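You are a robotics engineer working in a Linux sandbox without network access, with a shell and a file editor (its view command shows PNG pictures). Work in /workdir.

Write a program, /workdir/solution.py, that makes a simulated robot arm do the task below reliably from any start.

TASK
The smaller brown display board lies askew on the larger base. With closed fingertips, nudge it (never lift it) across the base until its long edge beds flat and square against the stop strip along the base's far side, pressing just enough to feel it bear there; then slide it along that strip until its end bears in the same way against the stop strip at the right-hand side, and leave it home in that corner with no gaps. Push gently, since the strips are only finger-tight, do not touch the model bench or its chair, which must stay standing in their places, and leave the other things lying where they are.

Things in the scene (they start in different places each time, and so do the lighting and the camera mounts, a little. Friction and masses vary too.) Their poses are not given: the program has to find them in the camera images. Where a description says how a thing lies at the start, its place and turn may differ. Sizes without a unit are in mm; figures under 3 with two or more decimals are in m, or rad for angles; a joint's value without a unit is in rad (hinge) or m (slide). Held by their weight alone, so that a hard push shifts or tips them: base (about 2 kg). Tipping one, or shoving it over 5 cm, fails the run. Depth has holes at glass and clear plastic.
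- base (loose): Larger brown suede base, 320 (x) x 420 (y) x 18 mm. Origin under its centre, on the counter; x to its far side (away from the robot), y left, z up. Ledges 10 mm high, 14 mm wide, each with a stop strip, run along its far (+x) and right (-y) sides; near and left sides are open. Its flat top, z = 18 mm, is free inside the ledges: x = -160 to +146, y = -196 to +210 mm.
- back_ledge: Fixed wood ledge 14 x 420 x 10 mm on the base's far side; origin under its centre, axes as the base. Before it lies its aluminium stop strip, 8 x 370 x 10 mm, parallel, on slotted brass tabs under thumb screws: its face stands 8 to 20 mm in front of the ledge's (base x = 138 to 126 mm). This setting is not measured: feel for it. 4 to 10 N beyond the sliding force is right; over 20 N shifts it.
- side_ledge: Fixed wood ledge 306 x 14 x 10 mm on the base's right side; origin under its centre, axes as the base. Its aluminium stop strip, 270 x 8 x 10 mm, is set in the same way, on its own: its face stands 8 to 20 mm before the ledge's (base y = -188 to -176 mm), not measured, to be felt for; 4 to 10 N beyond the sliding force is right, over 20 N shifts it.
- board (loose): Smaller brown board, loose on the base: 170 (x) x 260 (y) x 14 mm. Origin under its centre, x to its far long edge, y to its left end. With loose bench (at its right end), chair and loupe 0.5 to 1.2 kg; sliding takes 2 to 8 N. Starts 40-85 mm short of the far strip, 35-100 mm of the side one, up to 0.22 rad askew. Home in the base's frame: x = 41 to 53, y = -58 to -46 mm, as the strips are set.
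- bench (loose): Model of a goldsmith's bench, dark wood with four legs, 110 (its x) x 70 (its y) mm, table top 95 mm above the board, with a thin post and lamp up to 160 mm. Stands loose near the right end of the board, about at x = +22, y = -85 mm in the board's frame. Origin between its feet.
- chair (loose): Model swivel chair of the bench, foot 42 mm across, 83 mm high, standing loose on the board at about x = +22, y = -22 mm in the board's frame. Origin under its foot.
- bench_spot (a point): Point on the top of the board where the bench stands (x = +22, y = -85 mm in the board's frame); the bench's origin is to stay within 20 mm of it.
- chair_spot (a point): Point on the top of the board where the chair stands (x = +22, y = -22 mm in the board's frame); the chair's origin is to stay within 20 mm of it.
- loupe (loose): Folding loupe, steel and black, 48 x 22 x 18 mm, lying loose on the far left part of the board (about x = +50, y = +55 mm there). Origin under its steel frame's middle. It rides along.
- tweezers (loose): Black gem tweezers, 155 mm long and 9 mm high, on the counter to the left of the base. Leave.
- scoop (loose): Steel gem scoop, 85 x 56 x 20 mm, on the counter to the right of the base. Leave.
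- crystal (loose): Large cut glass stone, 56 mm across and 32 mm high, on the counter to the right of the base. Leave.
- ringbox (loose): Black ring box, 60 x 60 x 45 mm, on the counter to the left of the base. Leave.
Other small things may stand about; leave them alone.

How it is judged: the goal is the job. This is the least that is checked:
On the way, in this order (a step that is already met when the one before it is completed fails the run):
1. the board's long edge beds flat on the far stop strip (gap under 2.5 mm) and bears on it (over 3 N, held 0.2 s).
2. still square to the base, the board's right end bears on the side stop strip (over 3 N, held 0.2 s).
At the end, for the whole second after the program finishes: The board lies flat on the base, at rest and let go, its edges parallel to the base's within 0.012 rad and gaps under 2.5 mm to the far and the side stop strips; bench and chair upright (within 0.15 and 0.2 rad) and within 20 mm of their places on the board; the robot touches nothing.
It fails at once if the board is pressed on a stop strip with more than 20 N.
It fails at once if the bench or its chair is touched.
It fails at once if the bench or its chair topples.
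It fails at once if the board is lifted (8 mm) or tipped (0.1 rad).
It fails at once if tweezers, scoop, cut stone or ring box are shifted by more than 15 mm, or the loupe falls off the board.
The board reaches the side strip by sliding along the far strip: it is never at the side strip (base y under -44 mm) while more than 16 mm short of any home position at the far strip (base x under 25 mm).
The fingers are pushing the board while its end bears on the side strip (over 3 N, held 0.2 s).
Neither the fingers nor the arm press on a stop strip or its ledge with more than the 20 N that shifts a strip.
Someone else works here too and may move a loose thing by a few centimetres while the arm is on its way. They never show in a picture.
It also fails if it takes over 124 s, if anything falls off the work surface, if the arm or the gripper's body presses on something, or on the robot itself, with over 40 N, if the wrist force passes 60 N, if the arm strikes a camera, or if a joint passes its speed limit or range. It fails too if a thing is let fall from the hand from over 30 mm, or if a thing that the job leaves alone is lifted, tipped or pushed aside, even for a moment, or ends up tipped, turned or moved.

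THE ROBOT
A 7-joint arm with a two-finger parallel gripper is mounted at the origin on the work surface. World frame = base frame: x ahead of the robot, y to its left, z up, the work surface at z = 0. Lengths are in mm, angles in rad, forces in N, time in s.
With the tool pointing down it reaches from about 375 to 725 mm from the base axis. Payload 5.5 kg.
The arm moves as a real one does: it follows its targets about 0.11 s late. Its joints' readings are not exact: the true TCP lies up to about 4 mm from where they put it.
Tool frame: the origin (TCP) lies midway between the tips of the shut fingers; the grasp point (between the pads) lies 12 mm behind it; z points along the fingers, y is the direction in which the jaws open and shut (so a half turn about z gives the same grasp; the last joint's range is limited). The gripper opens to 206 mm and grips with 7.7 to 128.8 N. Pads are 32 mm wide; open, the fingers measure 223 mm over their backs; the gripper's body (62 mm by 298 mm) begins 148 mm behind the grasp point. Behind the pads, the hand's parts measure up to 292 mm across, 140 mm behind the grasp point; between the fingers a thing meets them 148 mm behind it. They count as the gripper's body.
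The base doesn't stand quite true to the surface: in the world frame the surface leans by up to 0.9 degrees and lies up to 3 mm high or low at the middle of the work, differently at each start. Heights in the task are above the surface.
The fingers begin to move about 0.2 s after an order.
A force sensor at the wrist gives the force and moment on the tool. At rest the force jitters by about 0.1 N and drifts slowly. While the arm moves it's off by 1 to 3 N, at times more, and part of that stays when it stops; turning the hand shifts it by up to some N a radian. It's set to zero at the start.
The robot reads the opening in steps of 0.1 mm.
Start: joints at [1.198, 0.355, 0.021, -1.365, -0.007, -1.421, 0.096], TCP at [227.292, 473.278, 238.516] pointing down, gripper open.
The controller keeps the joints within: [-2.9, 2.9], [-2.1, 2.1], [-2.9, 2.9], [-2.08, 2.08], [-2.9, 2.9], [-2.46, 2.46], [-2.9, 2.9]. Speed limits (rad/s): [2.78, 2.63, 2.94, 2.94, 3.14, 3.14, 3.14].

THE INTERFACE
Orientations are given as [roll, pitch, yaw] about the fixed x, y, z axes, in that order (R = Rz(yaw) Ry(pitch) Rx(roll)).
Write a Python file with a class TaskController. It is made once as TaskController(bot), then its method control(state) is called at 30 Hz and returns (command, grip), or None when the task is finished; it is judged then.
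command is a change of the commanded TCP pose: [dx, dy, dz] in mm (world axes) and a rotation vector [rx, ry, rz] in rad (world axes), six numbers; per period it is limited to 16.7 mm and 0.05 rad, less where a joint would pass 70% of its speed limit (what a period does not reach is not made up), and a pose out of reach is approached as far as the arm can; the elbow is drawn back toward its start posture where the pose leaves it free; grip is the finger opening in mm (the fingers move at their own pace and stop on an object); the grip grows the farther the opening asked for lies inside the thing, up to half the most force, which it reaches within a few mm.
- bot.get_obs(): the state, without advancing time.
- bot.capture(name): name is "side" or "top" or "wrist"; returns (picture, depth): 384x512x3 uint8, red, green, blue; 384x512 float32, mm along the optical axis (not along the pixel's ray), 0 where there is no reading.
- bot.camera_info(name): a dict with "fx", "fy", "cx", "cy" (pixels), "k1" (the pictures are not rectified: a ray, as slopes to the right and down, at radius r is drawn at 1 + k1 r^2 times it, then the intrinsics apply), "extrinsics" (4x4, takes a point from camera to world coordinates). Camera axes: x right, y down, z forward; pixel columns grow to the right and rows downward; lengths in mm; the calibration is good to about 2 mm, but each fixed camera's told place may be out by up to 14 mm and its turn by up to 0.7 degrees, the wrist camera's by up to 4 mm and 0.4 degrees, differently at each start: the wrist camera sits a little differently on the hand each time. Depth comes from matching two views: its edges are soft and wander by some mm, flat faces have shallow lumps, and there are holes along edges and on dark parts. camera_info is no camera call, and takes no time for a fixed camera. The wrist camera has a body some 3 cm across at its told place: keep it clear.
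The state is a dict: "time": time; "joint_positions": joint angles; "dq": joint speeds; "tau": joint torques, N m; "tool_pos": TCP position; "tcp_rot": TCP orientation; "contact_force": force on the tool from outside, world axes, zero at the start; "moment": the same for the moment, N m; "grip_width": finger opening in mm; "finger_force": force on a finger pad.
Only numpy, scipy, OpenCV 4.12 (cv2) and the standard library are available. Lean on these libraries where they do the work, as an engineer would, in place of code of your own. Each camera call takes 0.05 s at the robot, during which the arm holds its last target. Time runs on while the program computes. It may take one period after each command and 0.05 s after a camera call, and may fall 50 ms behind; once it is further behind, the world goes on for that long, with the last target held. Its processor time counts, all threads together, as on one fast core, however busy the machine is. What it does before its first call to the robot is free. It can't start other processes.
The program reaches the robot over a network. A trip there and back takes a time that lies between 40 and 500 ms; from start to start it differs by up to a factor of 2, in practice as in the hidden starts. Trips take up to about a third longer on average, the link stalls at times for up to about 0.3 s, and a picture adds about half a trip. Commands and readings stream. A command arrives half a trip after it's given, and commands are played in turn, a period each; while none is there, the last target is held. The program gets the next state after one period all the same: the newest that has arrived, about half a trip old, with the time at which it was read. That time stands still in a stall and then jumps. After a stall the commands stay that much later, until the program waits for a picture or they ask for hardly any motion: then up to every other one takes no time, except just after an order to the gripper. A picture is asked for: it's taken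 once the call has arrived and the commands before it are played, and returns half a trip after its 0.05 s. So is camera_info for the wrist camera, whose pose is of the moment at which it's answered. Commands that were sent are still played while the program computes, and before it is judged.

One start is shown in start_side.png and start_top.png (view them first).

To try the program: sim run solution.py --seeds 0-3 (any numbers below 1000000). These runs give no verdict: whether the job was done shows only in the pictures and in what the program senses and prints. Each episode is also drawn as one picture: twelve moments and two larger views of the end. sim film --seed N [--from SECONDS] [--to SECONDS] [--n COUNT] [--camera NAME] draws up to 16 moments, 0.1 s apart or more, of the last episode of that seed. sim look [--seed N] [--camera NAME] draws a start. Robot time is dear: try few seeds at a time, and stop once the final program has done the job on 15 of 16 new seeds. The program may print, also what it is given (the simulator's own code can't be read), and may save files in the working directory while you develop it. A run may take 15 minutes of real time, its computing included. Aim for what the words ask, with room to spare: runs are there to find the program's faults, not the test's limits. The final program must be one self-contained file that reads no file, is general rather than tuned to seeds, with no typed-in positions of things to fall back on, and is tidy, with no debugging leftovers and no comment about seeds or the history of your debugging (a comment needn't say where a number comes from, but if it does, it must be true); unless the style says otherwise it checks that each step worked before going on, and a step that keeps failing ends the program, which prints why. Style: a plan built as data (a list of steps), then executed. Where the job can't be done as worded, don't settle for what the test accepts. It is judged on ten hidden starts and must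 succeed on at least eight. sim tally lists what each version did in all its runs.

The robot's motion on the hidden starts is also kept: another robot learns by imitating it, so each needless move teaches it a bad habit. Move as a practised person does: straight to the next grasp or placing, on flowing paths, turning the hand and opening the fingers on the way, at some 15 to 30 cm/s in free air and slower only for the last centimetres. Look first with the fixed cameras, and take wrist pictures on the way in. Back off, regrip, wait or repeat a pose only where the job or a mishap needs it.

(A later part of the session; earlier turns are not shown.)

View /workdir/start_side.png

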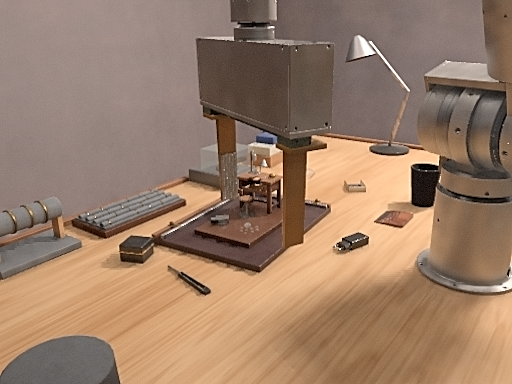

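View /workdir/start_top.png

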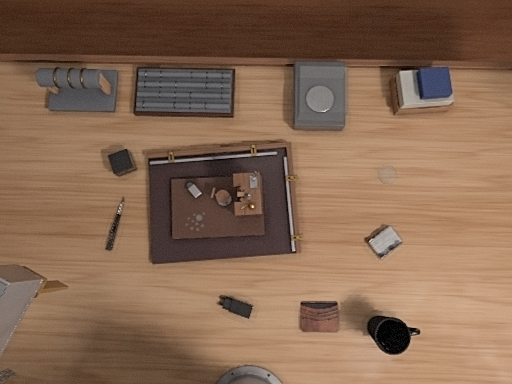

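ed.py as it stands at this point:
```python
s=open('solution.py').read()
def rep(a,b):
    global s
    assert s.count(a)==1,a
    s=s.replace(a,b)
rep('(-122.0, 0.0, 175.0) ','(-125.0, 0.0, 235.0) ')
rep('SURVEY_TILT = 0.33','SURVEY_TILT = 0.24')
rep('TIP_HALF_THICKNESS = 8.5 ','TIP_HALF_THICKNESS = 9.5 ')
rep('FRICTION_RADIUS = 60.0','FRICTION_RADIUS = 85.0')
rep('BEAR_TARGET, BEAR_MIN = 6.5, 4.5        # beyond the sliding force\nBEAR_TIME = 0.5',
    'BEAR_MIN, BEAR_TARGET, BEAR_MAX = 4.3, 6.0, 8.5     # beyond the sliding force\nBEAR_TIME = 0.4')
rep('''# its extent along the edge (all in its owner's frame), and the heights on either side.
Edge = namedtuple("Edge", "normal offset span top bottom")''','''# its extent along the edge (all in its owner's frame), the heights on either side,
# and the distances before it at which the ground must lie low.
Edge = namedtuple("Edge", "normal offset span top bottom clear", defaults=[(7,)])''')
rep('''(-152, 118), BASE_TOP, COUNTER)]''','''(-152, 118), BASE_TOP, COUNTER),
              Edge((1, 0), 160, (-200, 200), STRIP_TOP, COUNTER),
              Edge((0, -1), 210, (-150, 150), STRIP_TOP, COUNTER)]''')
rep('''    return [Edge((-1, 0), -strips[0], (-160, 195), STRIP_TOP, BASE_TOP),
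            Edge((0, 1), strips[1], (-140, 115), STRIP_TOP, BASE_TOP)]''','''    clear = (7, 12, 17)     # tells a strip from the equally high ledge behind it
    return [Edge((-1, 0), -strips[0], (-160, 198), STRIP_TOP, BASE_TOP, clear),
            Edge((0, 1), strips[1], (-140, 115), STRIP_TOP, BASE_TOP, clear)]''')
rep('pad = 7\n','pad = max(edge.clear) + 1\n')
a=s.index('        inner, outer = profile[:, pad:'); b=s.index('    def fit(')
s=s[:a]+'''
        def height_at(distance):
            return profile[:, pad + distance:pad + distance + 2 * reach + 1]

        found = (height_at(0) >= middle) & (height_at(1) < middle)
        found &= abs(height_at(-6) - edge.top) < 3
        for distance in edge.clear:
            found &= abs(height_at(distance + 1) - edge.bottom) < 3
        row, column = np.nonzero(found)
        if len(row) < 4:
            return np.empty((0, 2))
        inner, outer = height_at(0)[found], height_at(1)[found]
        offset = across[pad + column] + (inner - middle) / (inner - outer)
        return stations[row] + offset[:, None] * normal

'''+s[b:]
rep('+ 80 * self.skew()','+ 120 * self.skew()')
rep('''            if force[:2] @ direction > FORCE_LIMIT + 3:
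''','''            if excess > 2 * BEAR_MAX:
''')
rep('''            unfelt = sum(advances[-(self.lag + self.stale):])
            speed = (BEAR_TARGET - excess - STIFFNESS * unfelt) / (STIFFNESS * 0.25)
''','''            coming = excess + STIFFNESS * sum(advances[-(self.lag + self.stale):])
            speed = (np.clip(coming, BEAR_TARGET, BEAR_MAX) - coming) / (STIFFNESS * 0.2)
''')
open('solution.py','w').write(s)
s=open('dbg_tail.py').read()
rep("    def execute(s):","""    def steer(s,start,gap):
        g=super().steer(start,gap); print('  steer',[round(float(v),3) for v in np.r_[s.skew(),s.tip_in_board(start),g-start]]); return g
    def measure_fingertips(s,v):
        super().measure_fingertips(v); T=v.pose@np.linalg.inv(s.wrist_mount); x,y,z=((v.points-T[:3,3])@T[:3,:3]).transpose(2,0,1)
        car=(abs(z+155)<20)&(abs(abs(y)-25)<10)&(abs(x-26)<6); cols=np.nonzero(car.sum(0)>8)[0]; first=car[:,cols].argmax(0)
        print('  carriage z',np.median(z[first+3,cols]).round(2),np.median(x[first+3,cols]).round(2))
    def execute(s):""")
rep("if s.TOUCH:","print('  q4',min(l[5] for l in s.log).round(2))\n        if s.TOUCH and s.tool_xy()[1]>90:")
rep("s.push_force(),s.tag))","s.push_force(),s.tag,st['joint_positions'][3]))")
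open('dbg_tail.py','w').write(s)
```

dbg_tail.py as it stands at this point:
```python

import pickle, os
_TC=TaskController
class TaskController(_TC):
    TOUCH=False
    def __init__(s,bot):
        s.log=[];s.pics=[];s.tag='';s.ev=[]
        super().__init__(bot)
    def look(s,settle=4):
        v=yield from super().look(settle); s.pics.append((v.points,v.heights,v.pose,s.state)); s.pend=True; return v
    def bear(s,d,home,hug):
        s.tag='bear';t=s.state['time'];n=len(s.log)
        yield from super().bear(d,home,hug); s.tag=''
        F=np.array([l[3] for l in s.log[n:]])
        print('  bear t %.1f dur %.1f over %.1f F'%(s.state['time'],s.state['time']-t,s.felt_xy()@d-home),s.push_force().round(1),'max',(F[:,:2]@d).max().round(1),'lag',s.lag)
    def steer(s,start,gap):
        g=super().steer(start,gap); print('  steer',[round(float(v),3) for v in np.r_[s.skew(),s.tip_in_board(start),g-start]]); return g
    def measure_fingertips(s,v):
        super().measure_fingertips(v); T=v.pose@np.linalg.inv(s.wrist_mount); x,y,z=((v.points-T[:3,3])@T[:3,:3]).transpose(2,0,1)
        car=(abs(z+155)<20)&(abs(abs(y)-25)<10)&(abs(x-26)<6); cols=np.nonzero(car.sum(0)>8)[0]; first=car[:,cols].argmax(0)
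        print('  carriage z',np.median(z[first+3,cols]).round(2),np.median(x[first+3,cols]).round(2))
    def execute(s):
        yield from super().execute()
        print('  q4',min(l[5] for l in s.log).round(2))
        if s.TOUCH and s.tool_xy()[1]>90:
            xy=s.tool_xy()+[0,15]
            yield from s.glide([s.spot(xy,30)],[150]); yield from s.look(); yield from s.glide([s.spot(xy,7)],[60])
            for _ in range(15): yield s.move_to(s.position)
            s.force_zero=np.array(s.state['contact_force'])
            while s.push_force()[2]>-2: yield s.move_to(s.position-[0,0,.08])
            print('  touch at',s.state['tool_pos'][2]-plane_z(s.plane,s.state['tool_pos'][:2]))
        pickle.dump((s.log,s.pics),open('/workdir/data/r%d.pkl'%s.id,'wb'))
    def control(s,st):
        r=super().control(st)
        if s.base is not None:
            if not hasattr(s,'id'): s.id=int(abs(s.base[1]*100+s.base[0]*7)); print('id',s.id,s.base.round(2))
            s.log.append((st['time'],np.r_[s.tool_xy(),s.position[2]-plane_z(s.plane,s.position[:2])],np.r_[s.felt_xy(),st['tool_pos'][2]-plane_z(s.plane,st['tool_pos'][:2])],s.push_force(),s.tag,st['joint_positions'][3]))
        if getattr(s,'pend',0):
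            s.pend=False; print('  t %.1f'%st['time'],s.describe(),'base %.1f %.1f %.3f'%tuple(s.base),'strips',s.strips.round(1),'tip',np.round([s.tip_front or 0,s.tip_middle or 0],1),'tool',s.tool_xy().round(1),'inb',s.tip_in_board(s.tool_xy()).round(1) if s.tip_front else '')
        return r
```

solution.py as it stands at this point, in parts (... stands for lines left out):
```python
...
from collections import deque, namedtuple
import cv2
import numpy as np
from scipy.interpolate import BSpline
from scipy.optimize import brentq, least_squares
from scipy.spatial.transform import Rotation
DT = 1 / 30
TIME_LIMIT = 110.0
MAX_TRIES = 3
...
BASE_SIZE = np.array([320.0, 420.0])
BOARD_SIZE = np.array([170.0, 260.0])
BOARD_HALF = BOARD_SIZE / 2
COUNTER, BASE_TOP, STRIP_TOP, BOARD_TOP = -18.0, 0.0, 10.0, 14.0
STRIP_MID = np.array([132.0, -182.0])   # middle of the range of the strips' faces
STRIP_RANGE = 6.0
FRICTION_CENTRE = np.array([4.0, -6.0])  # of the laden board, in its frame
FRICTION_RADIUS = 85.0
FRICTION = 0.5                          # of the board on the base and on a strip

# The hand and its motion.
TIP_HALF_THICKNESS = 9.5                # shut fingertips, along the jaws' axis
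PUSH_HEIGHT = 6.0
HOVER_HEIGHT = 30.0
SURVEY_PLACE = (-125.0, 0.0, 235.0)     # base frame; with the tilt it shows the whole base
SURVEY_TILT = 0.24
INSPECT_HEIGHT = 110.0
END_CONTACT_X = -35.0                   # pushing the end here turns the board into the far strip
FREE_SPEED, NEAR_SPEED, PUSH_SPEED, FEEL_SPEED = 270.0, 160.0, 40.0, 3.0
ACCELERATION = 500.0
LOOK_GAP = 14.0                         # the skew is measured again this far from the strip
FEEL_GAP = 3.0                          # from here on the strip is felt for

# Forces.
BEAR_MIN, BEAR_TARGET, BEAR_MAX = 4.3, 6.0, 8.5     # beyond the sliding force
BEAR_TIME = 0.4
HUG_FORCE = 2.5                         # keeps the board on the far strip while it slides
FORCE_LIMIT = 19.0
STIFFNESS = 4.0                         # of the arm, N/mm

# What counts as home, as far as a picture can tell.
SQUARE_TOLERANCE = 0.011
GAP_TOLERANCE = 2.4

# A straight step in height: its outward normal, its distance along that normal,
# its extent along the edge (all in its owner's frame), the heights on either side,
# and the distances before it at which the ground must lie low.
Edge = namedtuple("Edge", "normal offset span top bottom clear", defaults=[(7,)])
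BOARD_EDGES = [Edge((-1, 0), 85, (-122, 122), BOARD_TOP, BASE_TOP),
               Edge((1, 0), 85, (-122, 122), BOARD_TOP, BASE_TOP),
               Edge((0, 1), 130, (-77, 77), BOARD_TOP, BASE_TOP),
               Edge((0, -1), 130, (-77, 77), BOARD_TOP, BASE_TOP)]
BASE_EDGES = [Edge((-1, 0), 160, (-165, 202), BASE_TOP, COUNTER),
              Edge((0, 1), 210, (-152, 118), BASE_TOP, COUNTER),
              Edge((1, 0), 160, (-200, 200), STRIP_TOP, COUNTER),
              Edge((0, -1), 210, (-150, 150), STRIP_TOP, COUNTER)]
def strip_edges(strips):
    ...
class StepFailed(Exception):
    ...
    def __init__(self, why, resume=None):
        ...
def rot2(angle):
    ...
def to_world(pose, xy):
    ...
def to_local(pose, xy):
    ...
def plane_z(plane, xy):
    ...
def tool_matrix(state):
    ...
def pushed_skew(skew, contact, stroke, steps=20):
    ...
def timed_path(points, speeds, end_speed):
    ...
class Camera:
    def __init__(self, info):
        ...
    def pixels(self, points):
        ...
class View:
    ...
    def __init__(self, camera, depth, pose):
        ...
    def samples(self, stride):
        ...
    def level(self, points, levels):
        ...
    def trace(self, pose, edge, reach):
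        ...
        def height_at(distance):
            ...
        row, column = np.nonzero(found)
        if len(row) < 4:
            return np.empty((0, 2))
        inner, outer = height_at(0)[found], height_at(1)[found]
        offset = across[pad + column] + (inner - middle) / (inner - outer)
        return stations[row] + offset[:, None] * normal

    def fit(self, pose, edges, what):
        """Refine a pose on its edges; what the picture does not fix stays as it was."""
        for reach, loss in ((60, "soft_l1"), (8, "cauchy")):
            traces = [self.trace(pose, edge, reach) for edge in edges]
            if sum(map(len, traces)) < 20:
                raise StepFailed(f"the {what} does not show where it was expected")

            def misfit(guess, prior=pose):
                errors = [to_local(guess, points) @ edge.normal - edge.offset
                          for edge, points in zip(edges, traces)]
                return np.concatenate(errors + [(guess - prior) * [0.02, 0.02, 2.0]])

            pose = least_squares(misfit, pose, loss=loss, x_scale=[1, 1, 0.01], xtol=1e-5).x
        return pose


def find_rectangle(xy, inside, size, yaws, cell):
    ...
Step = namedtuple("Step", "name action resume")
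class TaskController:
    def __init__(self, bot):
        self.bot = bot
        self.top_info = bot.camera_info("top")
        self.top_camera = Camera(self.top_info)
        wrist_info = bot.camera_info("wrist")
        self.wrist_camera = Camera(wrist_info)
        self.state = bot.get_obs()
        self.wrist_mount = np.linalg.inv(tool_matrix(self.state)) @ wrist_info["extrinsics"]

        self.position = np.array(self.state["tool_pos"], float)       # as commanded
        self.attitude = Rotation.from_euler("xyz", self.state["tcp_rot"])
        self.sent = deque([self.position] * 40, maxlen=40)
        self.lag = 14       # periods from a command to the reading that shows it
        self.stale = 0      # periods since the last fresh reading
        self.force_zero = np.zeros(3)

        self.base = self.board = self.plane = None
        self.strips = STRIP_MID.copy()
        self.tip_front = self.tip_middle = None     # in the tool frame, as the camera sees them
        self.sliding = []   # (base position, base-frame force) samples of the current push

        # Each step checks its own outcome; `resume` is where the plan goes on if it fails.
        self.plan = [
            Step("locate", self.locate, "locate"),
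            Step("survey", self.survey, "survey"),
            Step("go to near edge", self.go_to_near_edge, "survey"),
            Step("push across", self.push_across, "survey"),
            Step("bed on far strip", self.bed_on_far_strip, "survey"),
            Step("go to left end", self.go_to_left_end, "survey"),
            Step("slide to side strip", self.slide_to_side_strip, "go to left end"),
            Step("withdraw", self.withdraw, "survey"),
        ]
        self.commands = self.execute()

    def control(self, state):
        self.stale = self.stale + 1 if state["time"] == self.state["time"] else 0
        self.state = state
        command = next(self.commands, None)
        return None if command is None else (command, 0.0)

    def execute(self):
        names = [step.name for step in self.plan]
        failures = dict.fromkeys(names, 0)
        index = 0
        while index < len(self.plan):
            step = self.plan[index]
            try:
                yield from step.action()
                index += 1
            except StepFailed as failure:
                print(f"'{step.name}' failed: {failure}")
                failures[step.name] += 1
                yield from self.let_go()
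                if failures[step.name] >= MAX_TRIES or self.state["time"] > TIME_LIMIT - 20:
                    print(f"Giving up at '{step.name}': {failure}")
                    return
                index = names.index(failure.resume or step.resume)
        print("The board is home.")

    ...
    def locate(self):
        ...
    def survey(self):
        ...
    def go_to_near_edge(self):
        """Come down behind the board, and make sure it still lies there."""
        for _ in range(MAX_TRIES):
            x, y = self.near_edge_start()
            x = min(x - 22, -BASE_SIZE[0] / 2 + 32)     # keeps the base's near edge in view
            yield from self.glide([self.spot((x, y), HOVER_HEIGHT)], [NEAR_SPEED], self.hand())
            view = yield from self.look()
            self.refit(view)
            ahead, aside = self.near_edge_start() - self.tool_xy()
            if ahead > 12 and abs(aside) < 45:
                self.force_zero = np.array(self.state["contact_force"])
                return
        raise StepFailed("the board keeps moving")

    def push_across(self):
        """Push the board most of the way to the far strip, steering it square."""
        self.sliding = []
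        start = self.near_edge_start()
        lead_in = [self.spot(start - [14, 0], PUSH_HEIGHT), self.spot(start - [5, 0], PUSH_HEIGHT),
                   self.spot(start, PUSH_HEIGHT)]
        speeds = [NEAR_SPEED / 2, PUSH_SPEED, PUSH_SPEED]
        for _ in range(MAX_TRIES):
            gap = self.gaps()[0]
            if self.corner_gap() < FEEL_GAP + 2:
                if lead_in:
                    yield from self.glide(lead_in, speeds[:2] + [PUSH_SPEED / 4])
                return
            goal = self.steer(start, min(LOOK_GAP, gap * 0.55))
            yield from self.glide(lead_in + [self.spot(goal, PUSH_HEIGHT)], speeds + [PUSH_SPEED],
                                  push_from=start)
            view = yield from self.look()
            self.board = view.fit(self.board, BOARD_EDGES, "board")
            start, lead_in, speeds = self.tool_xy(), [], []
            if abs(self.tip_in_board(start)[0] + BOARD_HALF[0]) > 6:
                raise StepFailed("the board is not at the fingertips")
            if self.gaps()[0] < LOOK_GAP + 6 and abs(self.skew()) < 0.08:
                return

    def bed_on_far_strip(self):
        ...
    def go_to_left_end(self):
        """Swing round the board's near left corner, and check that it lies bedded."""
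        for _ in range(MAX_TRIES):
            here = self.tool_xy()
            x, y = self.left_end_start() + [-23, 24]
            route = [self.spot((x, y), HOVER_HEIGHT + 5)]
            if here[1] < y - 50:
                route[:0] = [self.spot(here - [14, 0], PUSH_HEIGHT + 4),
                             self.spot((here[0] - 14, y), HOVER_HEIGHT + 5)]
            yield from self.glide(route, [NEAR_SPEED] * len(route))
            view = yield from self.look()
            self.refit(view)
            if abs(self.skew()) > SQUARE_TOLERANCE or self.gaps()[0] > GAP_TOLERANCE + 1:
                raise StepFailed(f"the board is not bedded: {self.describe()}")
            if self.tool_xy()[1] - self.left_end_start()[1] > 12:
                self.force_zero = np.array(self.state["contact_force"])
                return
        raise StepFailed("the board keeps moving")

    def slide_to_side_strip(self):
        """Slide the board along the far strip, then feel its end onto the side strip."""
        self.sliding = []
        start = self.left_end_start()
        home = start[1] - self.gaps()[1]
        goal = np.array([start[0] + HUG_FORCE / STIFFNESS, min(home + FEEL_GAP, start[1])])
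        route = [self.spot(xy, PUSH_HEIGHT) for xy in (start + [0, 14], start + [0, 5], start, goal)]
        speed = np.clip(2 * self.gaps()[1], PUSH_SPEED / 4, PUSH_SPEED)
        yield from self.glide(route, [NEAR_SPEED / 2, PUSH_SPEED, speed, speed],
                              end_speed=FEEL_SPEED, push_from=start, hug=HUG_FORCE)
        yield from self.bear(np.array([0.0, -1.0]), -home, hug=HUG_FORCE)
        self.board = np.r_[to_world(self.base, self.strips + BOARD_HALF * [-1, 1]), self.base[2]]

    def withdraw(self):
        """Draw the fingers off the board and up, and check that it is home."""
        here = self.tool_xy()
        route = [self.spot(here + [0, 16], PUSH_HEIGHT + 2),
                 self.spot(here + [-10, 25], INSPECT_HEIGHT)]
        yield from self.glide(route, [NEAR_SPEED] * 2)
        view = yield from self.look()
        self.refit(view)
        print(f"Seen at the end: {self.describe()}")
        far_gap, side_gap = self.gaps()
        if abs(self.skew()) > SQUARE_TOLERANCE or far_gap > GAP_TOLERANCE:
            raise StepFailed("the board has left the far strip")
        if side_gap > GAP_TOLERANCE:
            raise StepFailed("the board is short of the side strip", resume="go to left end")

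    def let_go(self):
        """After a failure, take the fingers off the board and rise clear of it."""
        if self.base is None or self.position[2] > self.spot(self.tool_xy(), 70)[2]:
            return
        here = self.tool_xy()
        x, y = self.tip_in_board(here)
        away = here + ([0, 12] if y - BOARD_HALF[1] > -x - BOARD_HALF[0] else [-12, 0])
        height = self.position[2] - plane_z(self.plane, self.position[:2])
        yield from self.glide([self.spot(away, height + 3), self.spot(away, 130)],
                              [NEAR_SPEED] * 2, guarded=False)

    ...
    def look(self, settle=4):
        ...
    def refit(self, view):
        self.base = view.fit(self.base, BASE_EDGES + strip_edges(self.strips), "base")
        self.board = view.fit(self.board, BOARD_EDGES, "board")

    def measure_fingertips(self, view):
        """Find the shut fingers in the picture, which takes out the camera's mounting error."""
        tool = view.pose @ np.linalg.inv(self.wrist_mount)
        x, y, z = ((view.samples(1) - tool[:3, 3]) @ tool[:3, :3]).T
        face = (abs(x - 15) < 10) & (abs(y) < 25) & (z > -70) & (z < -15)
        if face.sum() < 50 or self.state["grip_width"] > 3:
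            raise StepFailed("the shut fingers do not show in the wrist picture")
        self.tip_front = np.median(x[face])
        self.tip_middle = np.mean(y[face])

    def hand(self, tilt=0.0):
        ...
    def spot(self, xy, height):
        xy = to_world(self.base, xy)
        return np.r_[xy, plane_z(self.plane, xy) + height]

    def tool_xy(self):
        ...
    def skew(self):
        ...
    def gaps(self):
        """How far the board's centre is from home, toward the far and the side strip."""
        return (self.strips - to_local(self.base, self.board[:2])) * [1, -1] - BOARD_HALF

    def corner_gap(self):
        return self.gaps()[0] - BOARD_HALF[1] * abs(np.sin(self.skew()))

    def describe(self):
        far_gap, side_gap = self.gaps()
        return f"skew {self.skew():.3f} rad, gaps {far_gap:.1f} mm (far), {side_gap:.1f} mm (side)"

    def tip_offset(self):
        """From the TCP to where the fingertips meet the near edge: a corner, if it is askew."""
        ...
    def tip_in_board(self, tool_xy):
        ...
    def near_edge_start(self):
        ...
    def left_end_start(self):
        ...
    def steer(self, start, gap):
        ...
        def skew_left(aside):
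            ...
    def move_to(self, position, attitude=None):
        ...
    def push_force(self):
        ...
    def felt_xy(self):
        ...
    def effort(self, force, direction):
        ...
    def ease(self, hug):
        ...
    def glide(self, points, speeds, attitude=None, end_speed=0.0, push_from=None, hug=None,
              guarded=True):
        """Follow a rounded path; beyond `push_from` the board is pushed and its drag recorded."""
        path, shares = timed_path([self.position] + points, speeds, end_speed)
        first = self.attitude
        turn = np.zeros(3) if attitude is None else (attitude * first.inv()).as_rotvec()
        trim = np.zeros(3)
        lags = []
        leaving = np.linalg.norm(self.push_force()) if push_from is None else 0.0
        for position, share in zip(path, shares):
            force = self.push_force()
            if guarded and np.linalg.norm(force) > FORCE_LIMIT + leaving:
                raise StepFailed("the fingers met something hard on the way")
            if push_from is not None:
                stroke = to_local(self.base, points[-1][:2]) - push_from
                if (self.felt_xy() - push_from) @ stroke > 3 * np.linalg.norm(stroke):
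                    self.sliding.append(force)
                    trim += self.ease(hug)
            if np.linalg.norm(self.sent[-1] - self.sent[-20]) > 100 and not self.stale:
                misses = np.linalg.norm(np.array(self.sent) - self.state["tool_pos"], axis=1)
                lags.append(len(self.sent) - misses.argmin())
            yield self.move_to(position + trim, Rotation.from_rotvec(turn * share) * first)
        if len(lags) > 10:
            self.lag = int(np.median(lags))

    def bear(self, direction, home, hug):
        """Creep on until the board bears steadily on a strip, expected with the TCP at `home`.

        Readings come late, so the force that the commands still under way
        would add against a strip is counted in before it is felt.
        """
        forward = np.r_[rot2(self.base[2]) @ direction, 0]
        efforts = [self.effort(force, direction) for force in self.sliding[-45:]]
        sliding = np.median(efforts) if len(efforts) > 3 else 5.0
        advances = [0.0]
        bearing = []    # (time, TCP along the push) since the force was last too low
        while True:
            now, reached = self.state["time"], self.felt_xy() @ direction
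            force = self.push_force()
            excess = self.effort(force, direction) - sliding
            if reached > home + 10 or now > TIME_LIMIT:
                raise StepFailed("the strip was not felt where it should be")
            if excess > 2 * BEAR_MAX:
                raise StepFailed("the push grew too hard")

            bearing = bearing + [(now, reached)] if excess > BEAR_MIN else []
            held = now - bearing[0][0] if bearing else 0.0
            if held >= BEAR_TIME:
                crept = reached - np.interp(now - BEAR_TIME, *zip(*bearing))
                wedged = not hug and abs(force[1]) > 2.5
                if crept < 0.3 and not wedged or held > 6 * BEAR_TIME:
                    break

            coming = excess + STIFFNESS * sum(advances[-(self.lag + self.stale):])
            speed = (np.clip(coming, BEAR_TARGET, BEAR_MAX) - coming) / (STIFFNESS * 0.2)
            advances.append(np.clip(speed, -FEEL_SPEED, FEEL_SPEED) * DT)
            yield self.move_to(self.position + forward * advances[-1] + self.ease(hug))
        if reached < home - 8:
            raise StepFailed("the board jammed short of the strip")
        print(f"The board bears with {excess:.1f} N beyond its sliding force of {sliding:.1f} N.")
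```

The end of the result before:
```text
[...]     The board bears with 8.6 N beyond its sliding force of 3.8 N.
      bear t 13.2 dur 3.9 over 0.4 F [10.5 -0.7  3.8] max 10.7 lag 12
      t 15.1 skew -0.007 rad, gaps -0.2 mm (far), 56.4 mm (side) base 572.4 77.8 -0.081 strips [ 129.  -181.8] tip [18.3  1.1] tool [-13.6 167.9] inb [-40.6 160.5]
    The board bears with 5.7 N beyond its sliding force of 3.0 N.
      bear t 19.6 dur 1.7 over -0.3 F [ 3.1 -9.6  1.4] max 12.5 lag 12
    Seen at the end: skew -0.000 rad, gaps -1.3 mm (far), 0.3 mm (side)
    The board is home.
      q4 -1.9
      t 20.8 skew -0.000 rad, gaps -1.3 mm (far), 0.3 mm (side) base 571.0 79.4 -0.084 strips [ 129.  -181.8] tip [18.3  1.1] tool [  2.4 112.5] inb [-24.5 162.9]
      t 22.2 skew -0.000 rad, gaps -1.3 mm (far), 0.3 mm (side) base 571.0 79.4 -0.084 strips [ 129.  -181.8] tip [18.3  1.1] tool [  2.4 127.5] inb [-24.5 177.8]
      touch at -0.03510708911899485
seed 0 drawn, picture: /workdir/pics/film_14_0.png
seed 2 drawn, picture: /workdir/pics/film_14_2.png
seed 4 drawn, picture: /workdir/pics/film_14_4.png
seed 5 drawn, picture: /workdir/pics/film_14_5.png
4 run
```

```bash
cd /workdir; cat > pl.py <<'E'
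import pickle,numpy as np,cv2,sys
rows=[]
for f in sys.argv[1:]:
    log,pics=pickle.load(open('data/r%s.pkl'%f,'rb'))
    tag=np.array([l[4]=='bear' for l in log]);st=np.nonzero(tag[1:]&~tag[:-1])[0]
    ims=[]
    for j,k in enumerate([st[0],st[-1]]):
        L=log[k-45:k+150];im=np.full((260,800,3),255,np.uint8);d=np.array([1,0]) if j==0 else np.array([0,-1])
        for v in range(-10,21,5): cv2.line(im,(0,170-8*v),(800,170-8*v),(200,200,200) if v else (0,0,0),1)
        F=np.array([l[3] for l in L]);c=np.array([l[1][:2]@d for l in L]);p=np.array([l[2][:2]@d for l in L]);z=np.array([l[2][2] for l in L])
        eff=F[:,:2]@d+.5*F[:,2]-(.5*np.maximum(F[:,0],0) if j else 0);p0=p[45:].max()
        for y,col in((F[:,:2]@d,(0,0,255)),(F[:,2],(255,0,0)),(F[:,1-j],(0,170,0)),(eff,(0,0,0)),((c-p0)*2,(200,0,200)),((p-p0)*2,(0,170,230))):
            cv2.polylines(im,[np.c_[np.arange(len(y))*4,170-8*np.clip(y,-12,22)].astype(np.int32)],False,col,1,cv2.LINE_AA)
        e=45+tag[k+1:].argmin();cv2.line(im,(180,0),(180,260),(0,0,0));cv2.line(im,(e*4,0),(e*4,260),(0,0,0));cv2.putText(im,f,(5,15),0,.5,(0,0,0));ims.append(im)
    rows.append(np.hstack(ims))
cv2.imwrite('a.png',np.vstack(rows))
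E
python3 pl.py 7193 2350 1458 12517 408 12827
```

View /workdir/a.png

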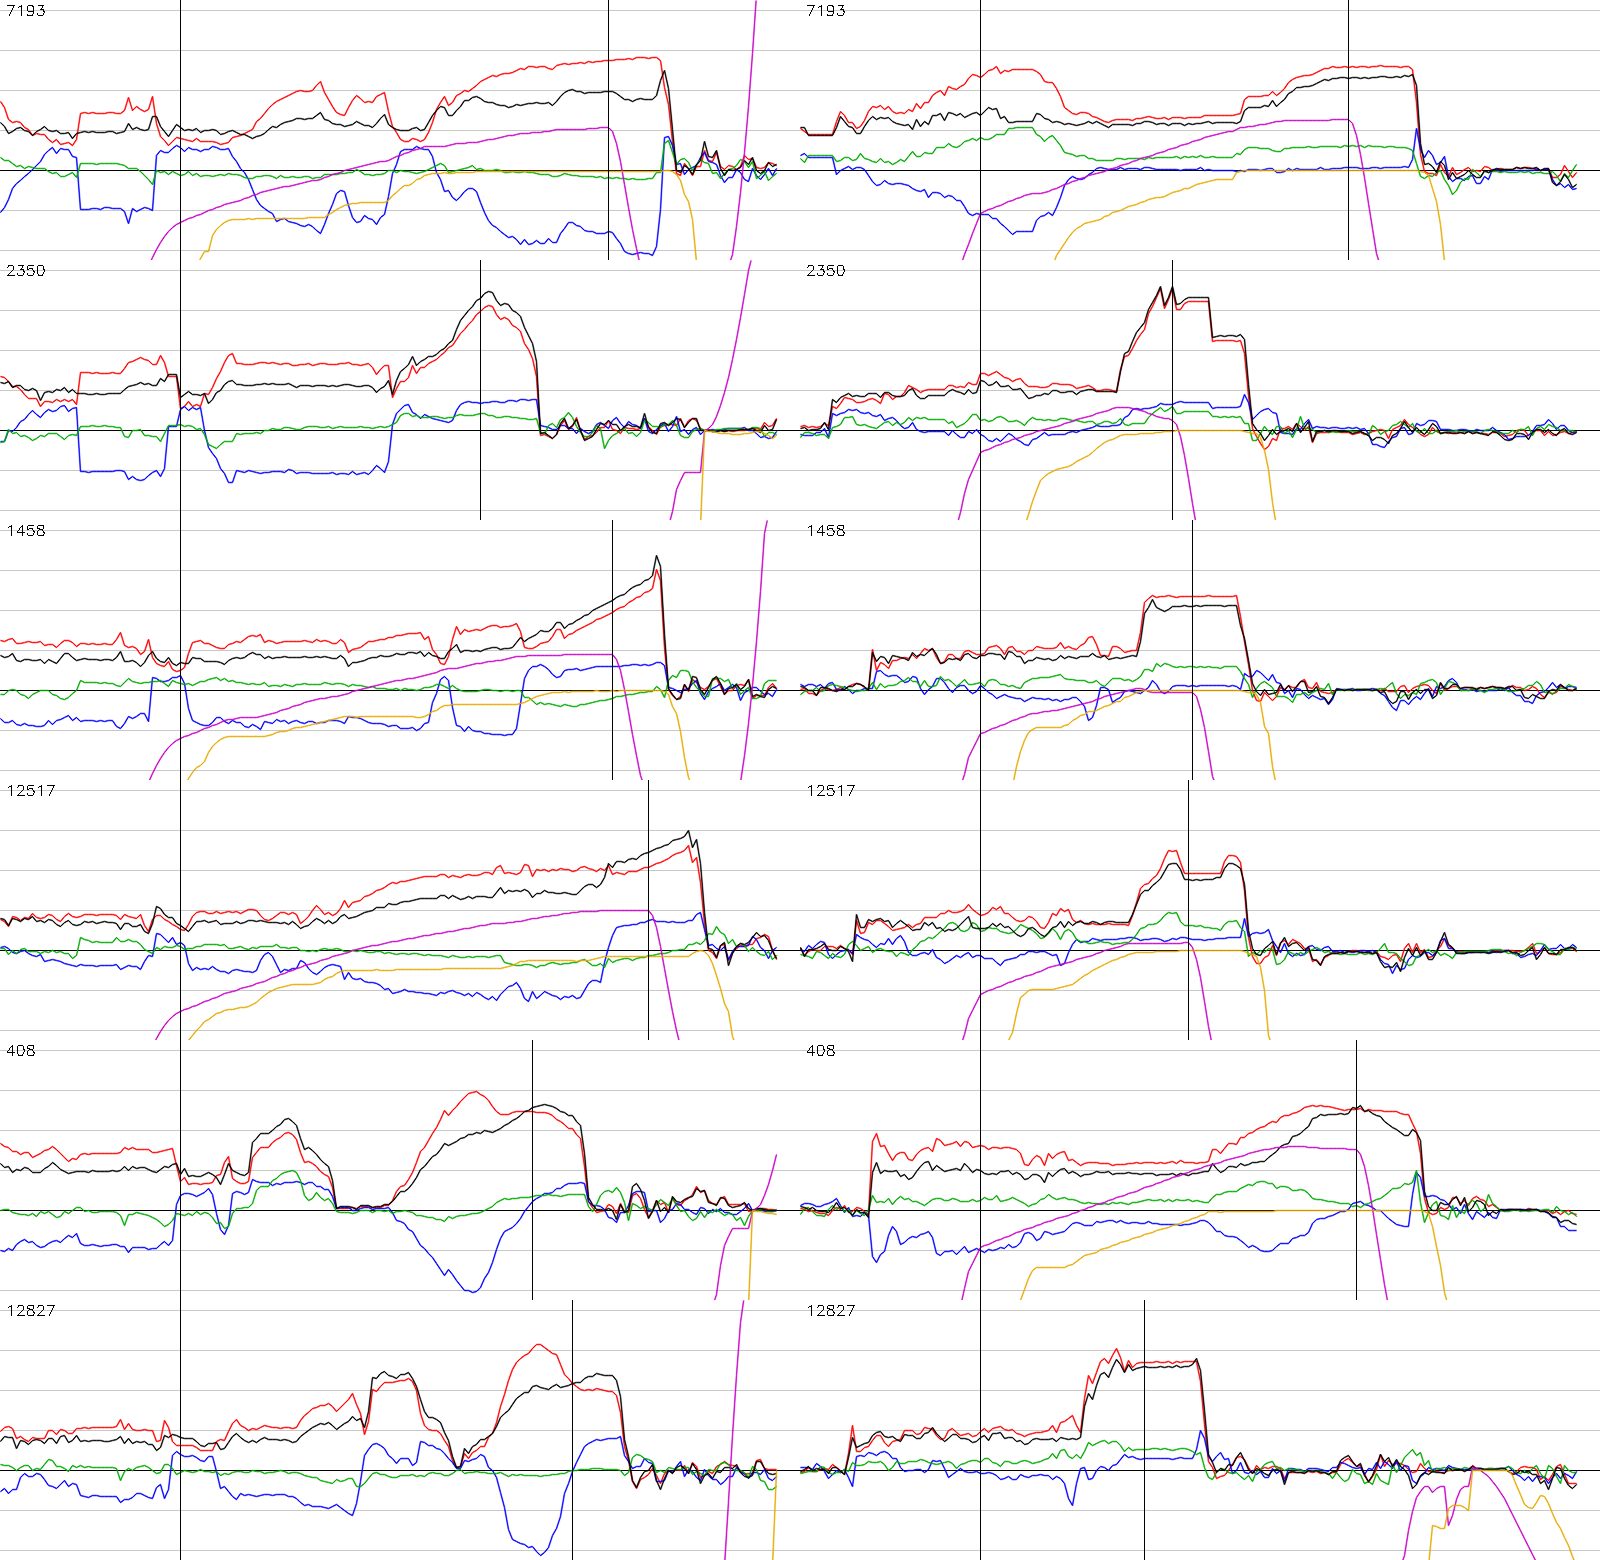

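```bash
cd /workdir; cat > ed.py <<'E'
s=open('solution.py').read()
def rep(a,b):
    global s
    assert s.count(a)==1,a
    s=s.replace(a,b)
rep('PUSH_HEIGHT = 6.0','CARRIAGE_RIM = -150.6                   # tool z of the finger carriages, just above their rim\nPUSH_HEIGHT = 6.0')
rep('40.0, 3.0\n','40.0, 2.0\n')
rep('= 4.3, 6.0, 8.5 ','= 4.5, 6.0, 8.5 ')
rep('BEAR_TIME = 0.4','BEAR_TIME = 0.25\nPRESS_CAP = 16.0                        # no further advance at this total force')
rep('STIFFNESS = 4.0 ','STIFFNESS = 6.0 ')
rep('FORCE_LIMIT = 19.0','FORCE_LIMIT = 20.0                      # stops a move that is not feeling for a strip')
rep('''SQUARE_TOLERANCE = 0.011
GAP_TOLERANCE = 2.4''','''SQUARE_TOLERANCE = 0.012
GAP_TOLERANCE = 2.5
CLOSE_UP_SLACK = 1.4                    # a close-up shows less of the base to compare with''')
rep('''            if abs(self.skew()) > SQUARE_TOLERANCE or self.gaps()[0] > GAP_TOLERANCE + 1:''','''            if not self.bedded(CLOSE_UP_SLACK):''')
rep('''        far_gap, side_gap = self.gaps()
        if abs(self.skew()) > SQUARE_TOLERANCE or far_gap > GAP_TOLERANCE:
            raise StepFailed("the board has left the far strip")
        if side_gap > GAP_TOLERANCE:''','''        if not self.bedded():
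            raise StepFailed("the board has left the far strip")
        if self.gaps()[1] > GAP_TOLERANCE:''')
rep('''    def describe(self):''','''    def bedded(self, slack=1.0):
        return (abs(self.skew()) < SQUARE_TOLERANCE * slack
                and self.gaps()[0] < GAP_TOLERANCE * slack)

    def describe(self):''')
rep('''    def fit(self, pose, edges, what):
        """Refine a pose on its edges; what the picture does not fix stays as it was."""
''','''    def fit(self, prior, edges, what, yaw_weight=2.0):
        """Refine a pose on its edges; what the picture does not fix stays as it was."""
        pose = prior
''')
rep('def misfit(guess, prior=pose):','def misfit(guess):')
rep('[0.02, 0.02, 2.0]','[0.02, 0.02, yaw_weight]')
rep('''strip_edges(self.strips), "base")''','''strip_edges(self.strips), "base",
                             yaw_weight=250.0)''')
rep('''        self.tip_front = self.tip_middle = None     # in the tool frame, as the camera sees them
        self.sliding = []   # (base position, base-frame force) samples of the current push
''','''        # Where the wrist camera sees the fingertips, in the tool frame.
        self.tip_front = self.tip_middle = self.tip_drop = 0.0
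        self.drag = []      # forces felt during the current push
        self.sliding_force = 5.0    # the middle of its range, until it has been felt
''')
s=s.replace('self.sliding = []','self.drag = []').replace('self.sliding.append','self.drag.append')
rep('''        efforts = [self.effort(force, direction) for force in self.sliding[-45:]]
        sliding = np.median(efforts) if len(efforts) > 3 else 5.0
''','''        if len(self.drag) > 3:
            self.sliding_force = np.median([self.effort(f, direction) for f in self.drag[-45:]])
''')
rep('direction) - sliding\n','direction) - self.sliding_force\n')
rep('''        print(f"The board bears with {excess:.1f} N beyond its sliding force of {sliding:.1f} N.")''',
'''        print(f"The board bears with {excess:.1f} N beyond the "
              f"{self.sliding_force:.1f} N that slide it.")''')
rep('if crept < 0.3 and not wedged or held > 6 * BEAR_TIME:','if (crept < 0.25 and not wedged) or held > 3.0:')
rep('''            coming = excess + STIFFNESS * sum(''','''            coming = max(excess, force[:2] @ direction - PRESS_CAP + BEAR_TARGET)
            coming += STIFFNESS * sum(''')
a=s.index('        x, y, z = ((view.samples(1)'); b=s.index('    def hand(')
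s=s[:a]+'''        x, y, z = np.moveaxis((view.points - tool[:3, 3]) @ tool[:3, :3], -1, 0)
        fingers = (abs(x - 15) < 10) & (abs(y) < 25) & (z > -70) & (z < -15)
        carriages = (abs(x - 27) < 8) & (abs(abs(y) - 27) < 9) & (abs(z - CARRIAGE_RIM) < 22)
        columns = np.flatnonzero(carriages.sum(axis=0) > 8)
        if fingers.sum() < 50 or len(columns) < 20 or self.state["grip_width"] > 3:
            raise StepFailed("the shut fingers do not show in the wrist picture")
        rim_rows = carriages[:, columns].argmax(axis=0) + 3
        self.tip_front = np.median(x[fingers])
        self.tip_middle = np.mean(y[fingers])
        self.tip_drop = np.clip(np.nanmedian(z[rim_rows, columns]) - CARRIAGE_RIM, -4, 4)

'''+s[b:]
rep('plane_z(self.plane, xy) + height]\n\n    def tool_xy','plane_z(self.plane, xy) + height + self.tip_drop]\n\n    def tool_xy')
rep('''        if self.base is None or self.position[2] > self.spot(self.tool_xy(), 70)[2]:
            return
        here = self.tool_xy()
''','''        if self.board is None:
            return
        here = self.tool_xy()
        height = self.position[2] - self.spot(here, 0)[2]
        if height > 2 * HOVER_HEIGHT:
            return
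''')
rep('''        height = self.position[2] - plane_z(self.plane, self.position[:2])
''','')
rep('''            self.refit(view)
            ahead, aside''','''            self.refit(view)
            if np.linalg.norm(self.state["tool_pos"] - self.position) > 5:  # met the end of its reach
                self.position = np.array(self.state["tool_pos"], float)
                self.attitude = Rotation.from_euler("xyz", self.state["tcp_rot"])
            ahead, aside''')
a=s.index('        start = self.near_edge_start()\n        lead_in'); b=s.index('            view = yield from self.look()\n            self.board = view.fit')
s=s[:a]+'''        start = self.near_edge_start() - [max(FEEL_GAP - self.corner_gap(), 0), 0]
        lead_in = [self.spot(start - [back, 0], PUSH_HEIGHT) for back in (14, 5, 0)]
        speeds = [NEAR_SPEED / 2, PUSH_SPEED, PUSH_SPEED]
        if self.corner_gap() < FEEL_GAP + 2:
            yield from self.glide(lead_in, speeds)
            return
        for _ in range(MAX_TRIES):
            goal = self.steer(start, min(LOOK_GAP, self.gaps()[0] * 0.55))
            yield from self.glide(lead_in + [self.spot(goal, PUSH_HEIGHT)], speeds + [PUSH_SPEED],
                                  push_from=start)
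'''+s[b:]
rep('''            if self.gaps()[0] < LOOK_GAP + 6 and abs(self.skew()) < 0.08:
''','''            lined_up = self.gaps()[0] < LOOK_GAP + 6 and abs(self.skew()) < 0.08
            if lined_up or self.corner_gap() < FEEL_GAP + 2:
''')
a=s.index('        goal = np.array([start[0] + HUG'); b=s.index('        yield from self.bear(np.array([0.0, -1.0])')
s=s[:a]+'''        goal = np.array([start[0] + HUG_FORCE / STIFFNESS, home + FEEL_GAP])
        start[1] = max(start[1], goal[1] + 1)
        route = [self.spot(xy, PUSH_HEIGHT) for xy in (start + [0, 14], start + [0, 5], start, goal)]
        yield from self.glide(route, [NEAR_SPEED / 2] + [PUSH_SPEED] * 3,
                              end_speed=FEEL_SPEED, push_from=start, hug=HUG_FORCE)
'''+s[b:]
open('solution.py','w').write(s)
s=open('dbg_tail.py').read()
rep("'lag',s.lag)","'lag',s.lag,'z',np.round([f([l[2][2]-s.tip_drop for l in s.log[n-30:]]) for f in(min,max)],1)); s.peak=(len(s.log),n,d)")
rep("        if getattr(s,'pend',0):","""        if getattr(s,'peak',None) and len(s.log)>s.peak[0]+25:
            _,n,d=s.peak;s.peak=None;L=s.log[n:];e=np.array([s.effort(l[3],d) for l in L])-s.sliding_force
            print('  PEAK excess %.1f raw %.1f held>4 %.2f s'%(e.max(),max(l[3][:2]@d for l in L),(e>4).sum()/30))
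        if getattr(s,'pend',0):""")
rep("s.tip_middle or 0]","s.tip_middle or 0,s.tip_drop]")
rep("plane_z(s.plane,s.state['tool_pos'][:2]))","plane_z(s.plane,s.state['tool_pos'][:2])-s.tip_drop)")
rep("s.spot(xy,7)","s.spot(xy,4)")
a=s.index('    def steer');b=s.index('    def execute');s=s[:a]+s[b:]
open('dbg_tail.py','w').write(s)
E
python3 ed.py; cat solution.py dbg_tail.py | sed 's/TOUCH=False/TOUCH=True/' > dbg.py; sim run dbg.py --seeds 2,6,7,8
```

```text
seed 2: ran (26.39 s)
  peaks (forces smoothed over 0.04 s; joint_speed as a share of its limit): {'wrist_N': 19.0, 'joint_speed': 0.18}
  printed:
    id 2423 [ 5.5755e+02 -6.3270e+01 -1.6000e-01]
      t 3.2 skew -0.197 rad, gaps 61.3 mm (far), 77.6 mm (side) base 539.1 -58.9 -0.150 strips [ 133.3 -178.1] tip [12.1  1.3 -0.1] tool [-106.2   -0.2] inb [-71.9 -53.7]
      t 5.5 skew -0.196 rad, gaps 61.6 mm (far), 77.5 mm (side) base 536.5 -64.6 -0.157 strips [ 133.3 -178.1] tip [12.1  1.3 -0.1] tool [-134.7   30.9] inb [-105.7  -28.6]
      t 8.4 skew -0.020 rad, gaps 12.8 mm (far), 67.5 mm (side) base 536.5 -64.6 -0.157 strips [ 133.3 -178.1] tip [12.1  1.3 -0.1] tool [-62.8  -0.2] inb [-85.7 -26.3]
    The board bears with 4.7 N beyond the 5.0 N that slide it.
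      bear t 11.8 dur 2.1 over -0.8 F [7.9 1.6 3.5] max 9.1 lag 12 z [4.3 6.9]
      PEAK excess 5.7 raw 9.1 held>4 0.40 s
      t 13.7 skew -0.003 rad, gaps 0.0 mm (far), 67.0 mm (side) base 534.7 -65.1 -0.155 strips [ 133.3 -178.1] tip [12.1  1.3 -0.1] tool [ -7.5 185. ] inb [-44.1 164. ]
    The board bears with 10.0 N beyond the 4.5 N that slide it.
      bear t 18.4 dur 1.6 over -1.8 F [  1.2 -13.9   2.4] max 13.9 lag 12 z [5.7 6.3]
      PEAK excess 12.3 raw 16.5 held>4 0.77 s
    Seen at the end: skew -0.001 rad, gaps 1.1 mm (far), 1.2 mm (side)
    The board is home.
      q4 -1.93
      t 19.6 skew -0.001 rad, gaps 1.1 mm (far), 1.2 mm (side) base 535.3 -63.1 -0.152 strips [ 133.3 -178.1] tip [12.1  1.3 -0.1] tool [  5.3 117. ] inb [-29.8 162.4]
      t 21.2 skew -0.001 rad, gaps 1.1 mm (far), 1.2 mm (side) base 535.3 -63.1 -0.152 strips [ 133.3 -178.1] tip [12.1  1.3 -0.1] tool [  5.3 132. ] inb [-29.9 177.3]
      touch at 0.6652421661502181
seed 6: ran (28.34 s, 0.06 s of it while the program computed)
  peaks (forces smoothed over 0.04 s; joint_speed as a share of its limit): {'wrist_N': 18.16, 'joint_speed': 0.17}
  printed:
    id 5950 [ 5.5492e+02  2.0660e+01 -4.0000e-02]
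      t 3.0 skew -0.071 rad, gaps 48.3 mm (far), 78.1 mm (side) base 550.0 23.8 -0.047 strips [ 133.5 -184.2] tip [14.6  1.4 -3.8] tool [-120.    -3.8] inb [-102.6  -44.1]
      t 5.5 skew -0.075 rad, gaps 48.4 mm (far), 78.6 mm (side) base 551.0 21.6 -0.050 strips [ 133.5 -184.2] tip [14.6  1.4 -3.8] tool [-129.    26.3] inb [-113.6  -15.7]
      t 8.0 skew -0.004 rad, gaps 12.6 mm (far), 73.3 mm (side) base 551.0 21.6 -0.050 strips [ 133.5 -184.2] tip [14.6  1.4 -3.8] tool [-65.1  14.2] inb [-86.3  -7.4]
    The board bears with 8.2 N beyond the 5.8 N that slide it.
      bear t 12.1 dur 2.8 over -0.4 F [12.1  2.4  3.8] max 14.0 lag 12 z [5.2 8.6]
      PEAK excess 10.0 raw 14.0 held>4 0.93 s
      t 13.8 skew 0.000 rad, gaps -0.4 mm (far), 74.0 mm (side) base 550.4 20.2 -0.048 strips [ 133.5 -184.2] tip [14.6  1.4 -3.8] tool [ -8.4 185.4] inb [-42.6 164.3]
    The board bears with 8.4 N beyond the 5.0 N that slide it.
      bear t 20.4 dur 3.1 over -0.9 F [  4.  -15.    0.8] max 14.9 lag 12 z [6.3 6.5]
      PEAK excess 10.4 raw 15.3 held>4 1.00 s
    Seen at the end: skew -0.002 rad, gaps 0.5 mm (far), 0.2 mm (side)
    The board is home.
      q4 -1.88
      t 21.5 skew -0.002 rad, gaps 0.5 mm (far), 0.2 mm (side) base 550.0 22.5 -0.043 strips [ 133.5 -184.2] tip [14.6  1.4 -3.8] tool [  5.9 108.6] inb [-27.8 160.8]
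      t 23.0 skew -0.002 rad, gaps 0.5 mm (far), 0.2 mm (side) base 550.0 22.5 -0.043 strips [ 133.5 -184.2] tip [14.6  1.4 -3.8] tool [  5.9 123.6] inb [-27.8 175.7]
      touch at 0.29348436138050005
seed 7: ran (28.94 s, 0.06 s of it while the program computed)
  peaks (forces smoothed over 0.04 s; joint_speed as a share of its limit): {'wrist_N': 13.14, 'joint_speed': 0.19}
  printed:
    id 10839 [ 5.7294e+02  6.8290e+01 -8.0000e-02]
      t 2.8 skew 0.143 rad, gaps 74.9 mm (far), 91.2 mm (side) base 566.7 68.5 -0.104 strips [ 135.9 -184.4] tip [14.7 -0.4 -2.4] tool [-118.9   -2.5] inb [-83.7 -19.5]
      t 4.9 skew 0.141 rad, gaps 74.8 mm (far), 92.2 mm (side) base 567.5 67.7 -0.099 strips [ 135.9 -184.4] tip [14.7 -0.4 -2.4] tool [-147.   29.] inb [-107.5   14.5]
      t 8.0 skew 0.020 rad, gaps 13.2 mm (far), 97.8 mm (side) base 567.5 67.7 -0.099 strips [ 135.9 -184.4] tip [14.7 -0.4 -2.4] tool [-62.8  46.1] inb [-85.6   8.7]
    The board bears with 5.4 N beyond the 3.2 N that slide it.
      bear t 12.7 dur 3.5 over 0.4 F [7.2 0.9 2.9] max 7.1 lag 11 z [4.5 6.5]
      PEAK excess 12.0 raw 13.6 held>4 0.87 s
      t 14.4 skew 0.002 rad, gaps -0.7 mm (far), 97.6 mm (side) base 568.1 67.0 -0.101 strips [ 135.9 -184.4] tip [14.7 -0.4 -2.4] tool [ -7.8 207. ] inb [-44.3 164.7]
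    The board bears with 5.3 N beyond the 3.9 N that slide it.
      bear t 21.1 dur 2.8 over -0.4 F [  3.2 -10.9  -0.2] max 11.0 lag 11 z [6.4 6.4]
      PEAK excess 6.5 raw 11.4 held>4 0.87 s
    Seen at the end: skew 0.001 rad, gaps -0.6 mm (far), 0.6 mm (side)
    The board is home.
      q4 -1.87
      t 22.2 skew 0.001 rad, gaps -0.6 mm (far), 0.6 mm (side) base 566.8 68.4 -0.098 strips [ 135.9 -184.4] tip [14.7 -0.4 -2.4] tool [  8.8 107.5] inb [-27.7 162.1]
      t 23.7 skew 0.001 rad, gaps -0.6 mm (far), 0.6 mm (side) base 566.8 68.4 -0.098 strips [ 135.9 -184.4] tip [14.7 -0.4 -2.4] tool [  8.8 122.5] inb [-27.7 177.1]
      touch at 0.15410986765420986
seed 8: ran (26.53 s, 0.05 s of it while the program computed)
  peaks (forces smoothed over 0.04 s; joint_speed as a share of its limit): {'wrist_N': 16.63, 'joint_speed': 0.16}
  printed:
    id 10224 [5.6447e+02 6.2730e+01 8.0000e-02]
      t 2.9 skew -0.054 rad, gaps 56.4 mm (far), 58.0 mm (side) base 560.4 66.2 0.090 strips [ 137.5 -176.7] tip [13.9 -0.7 -1.7] tool [-121.3   -2.5] inb [-102.3  -26.3]
      t 5.3 skew -0.054 rad, gaps 56.3 mm (far), 57.6 mm (side) base 560.3 68.0 0.094 strips [ 137.5 -176.7] tip [13.9 -0.7 -1.7] tool [-127.9    9. ] inb [-109.6  -14.7]
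      t 7.8 skew -0.012 rad, gaps 13.0 mm (far), 52.9 mm (side) base 560.3 68.0 0.094 strips [ 137.5 -176.7] tip [13.9 -0.7 -1.7] tool [-60.3   2.4] inb [-85.9  -6.4]
    The board bears with 7.5 N beyond the 4.6 N that slide it.
      bear t 13.1 dur 4.1 over -0.7 F [10.5  2.3  3.3] max 11.9 lag 11 z [3.9 6.5]
      PEAK excess 14.3 raw 17.0 held>4 1.30 s
      t 14.9 skew 0.000 rad, gaps -0.4 mm (far), 51.7 mm (side) base 559.0 65.9 0.095 strips [ 137.5 -176.7] tip [13.9 -0.7 -1.7] tool [ -3.7 170.8] inb [-42.7 166.6]
    The board bears with 9.7 N beyond the 4.8 N that slide it.
      bear t 18.9 dur 1.3 over -1.8 F [ -0.2 -13.1   2.8] max 12.5 lag 11 z [4.6 6.3]
      PEAK excess 11.4 raw 14.7 held>4 0.73 s
    Seen at the end: skew -0.002 rad, gaps 0.3 mm (far), 1.1 mm (side)
    The board is home.
      q4 -1.87
      t 20.0 skew -0.002 rad, gaps 0.3 mm (far), 1.1 mm (side) base 559.2 67.5 0.097 strips [ 137.5 -176.7] tip [13.9 -0.7 -1.7] tool [  9.1 116.8] inb [-29.5 162.6]
      t 21.4 skew -0.002 rad, gaps 0.3 mm (far), 1.1 mm (side) base 559.2 67.5 0.097 strips [ 137.5 -176.7] tip [13.9 -0.7 -1.7] tool [  9.1 131.7] inb [-29.5 177.5]
      touch at 0.5973985566642632
seed 2 drawn, picture: /workdir/pics/film_18_2.png
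seed 6 drawn, picture: /workdir/pics/film_18_6.png
seed 7 drawn, picture: /workdir/pics/film_18_7.png
seed 8 drawn, picture: /workdir/pics/film_18_8.png
4 run
```

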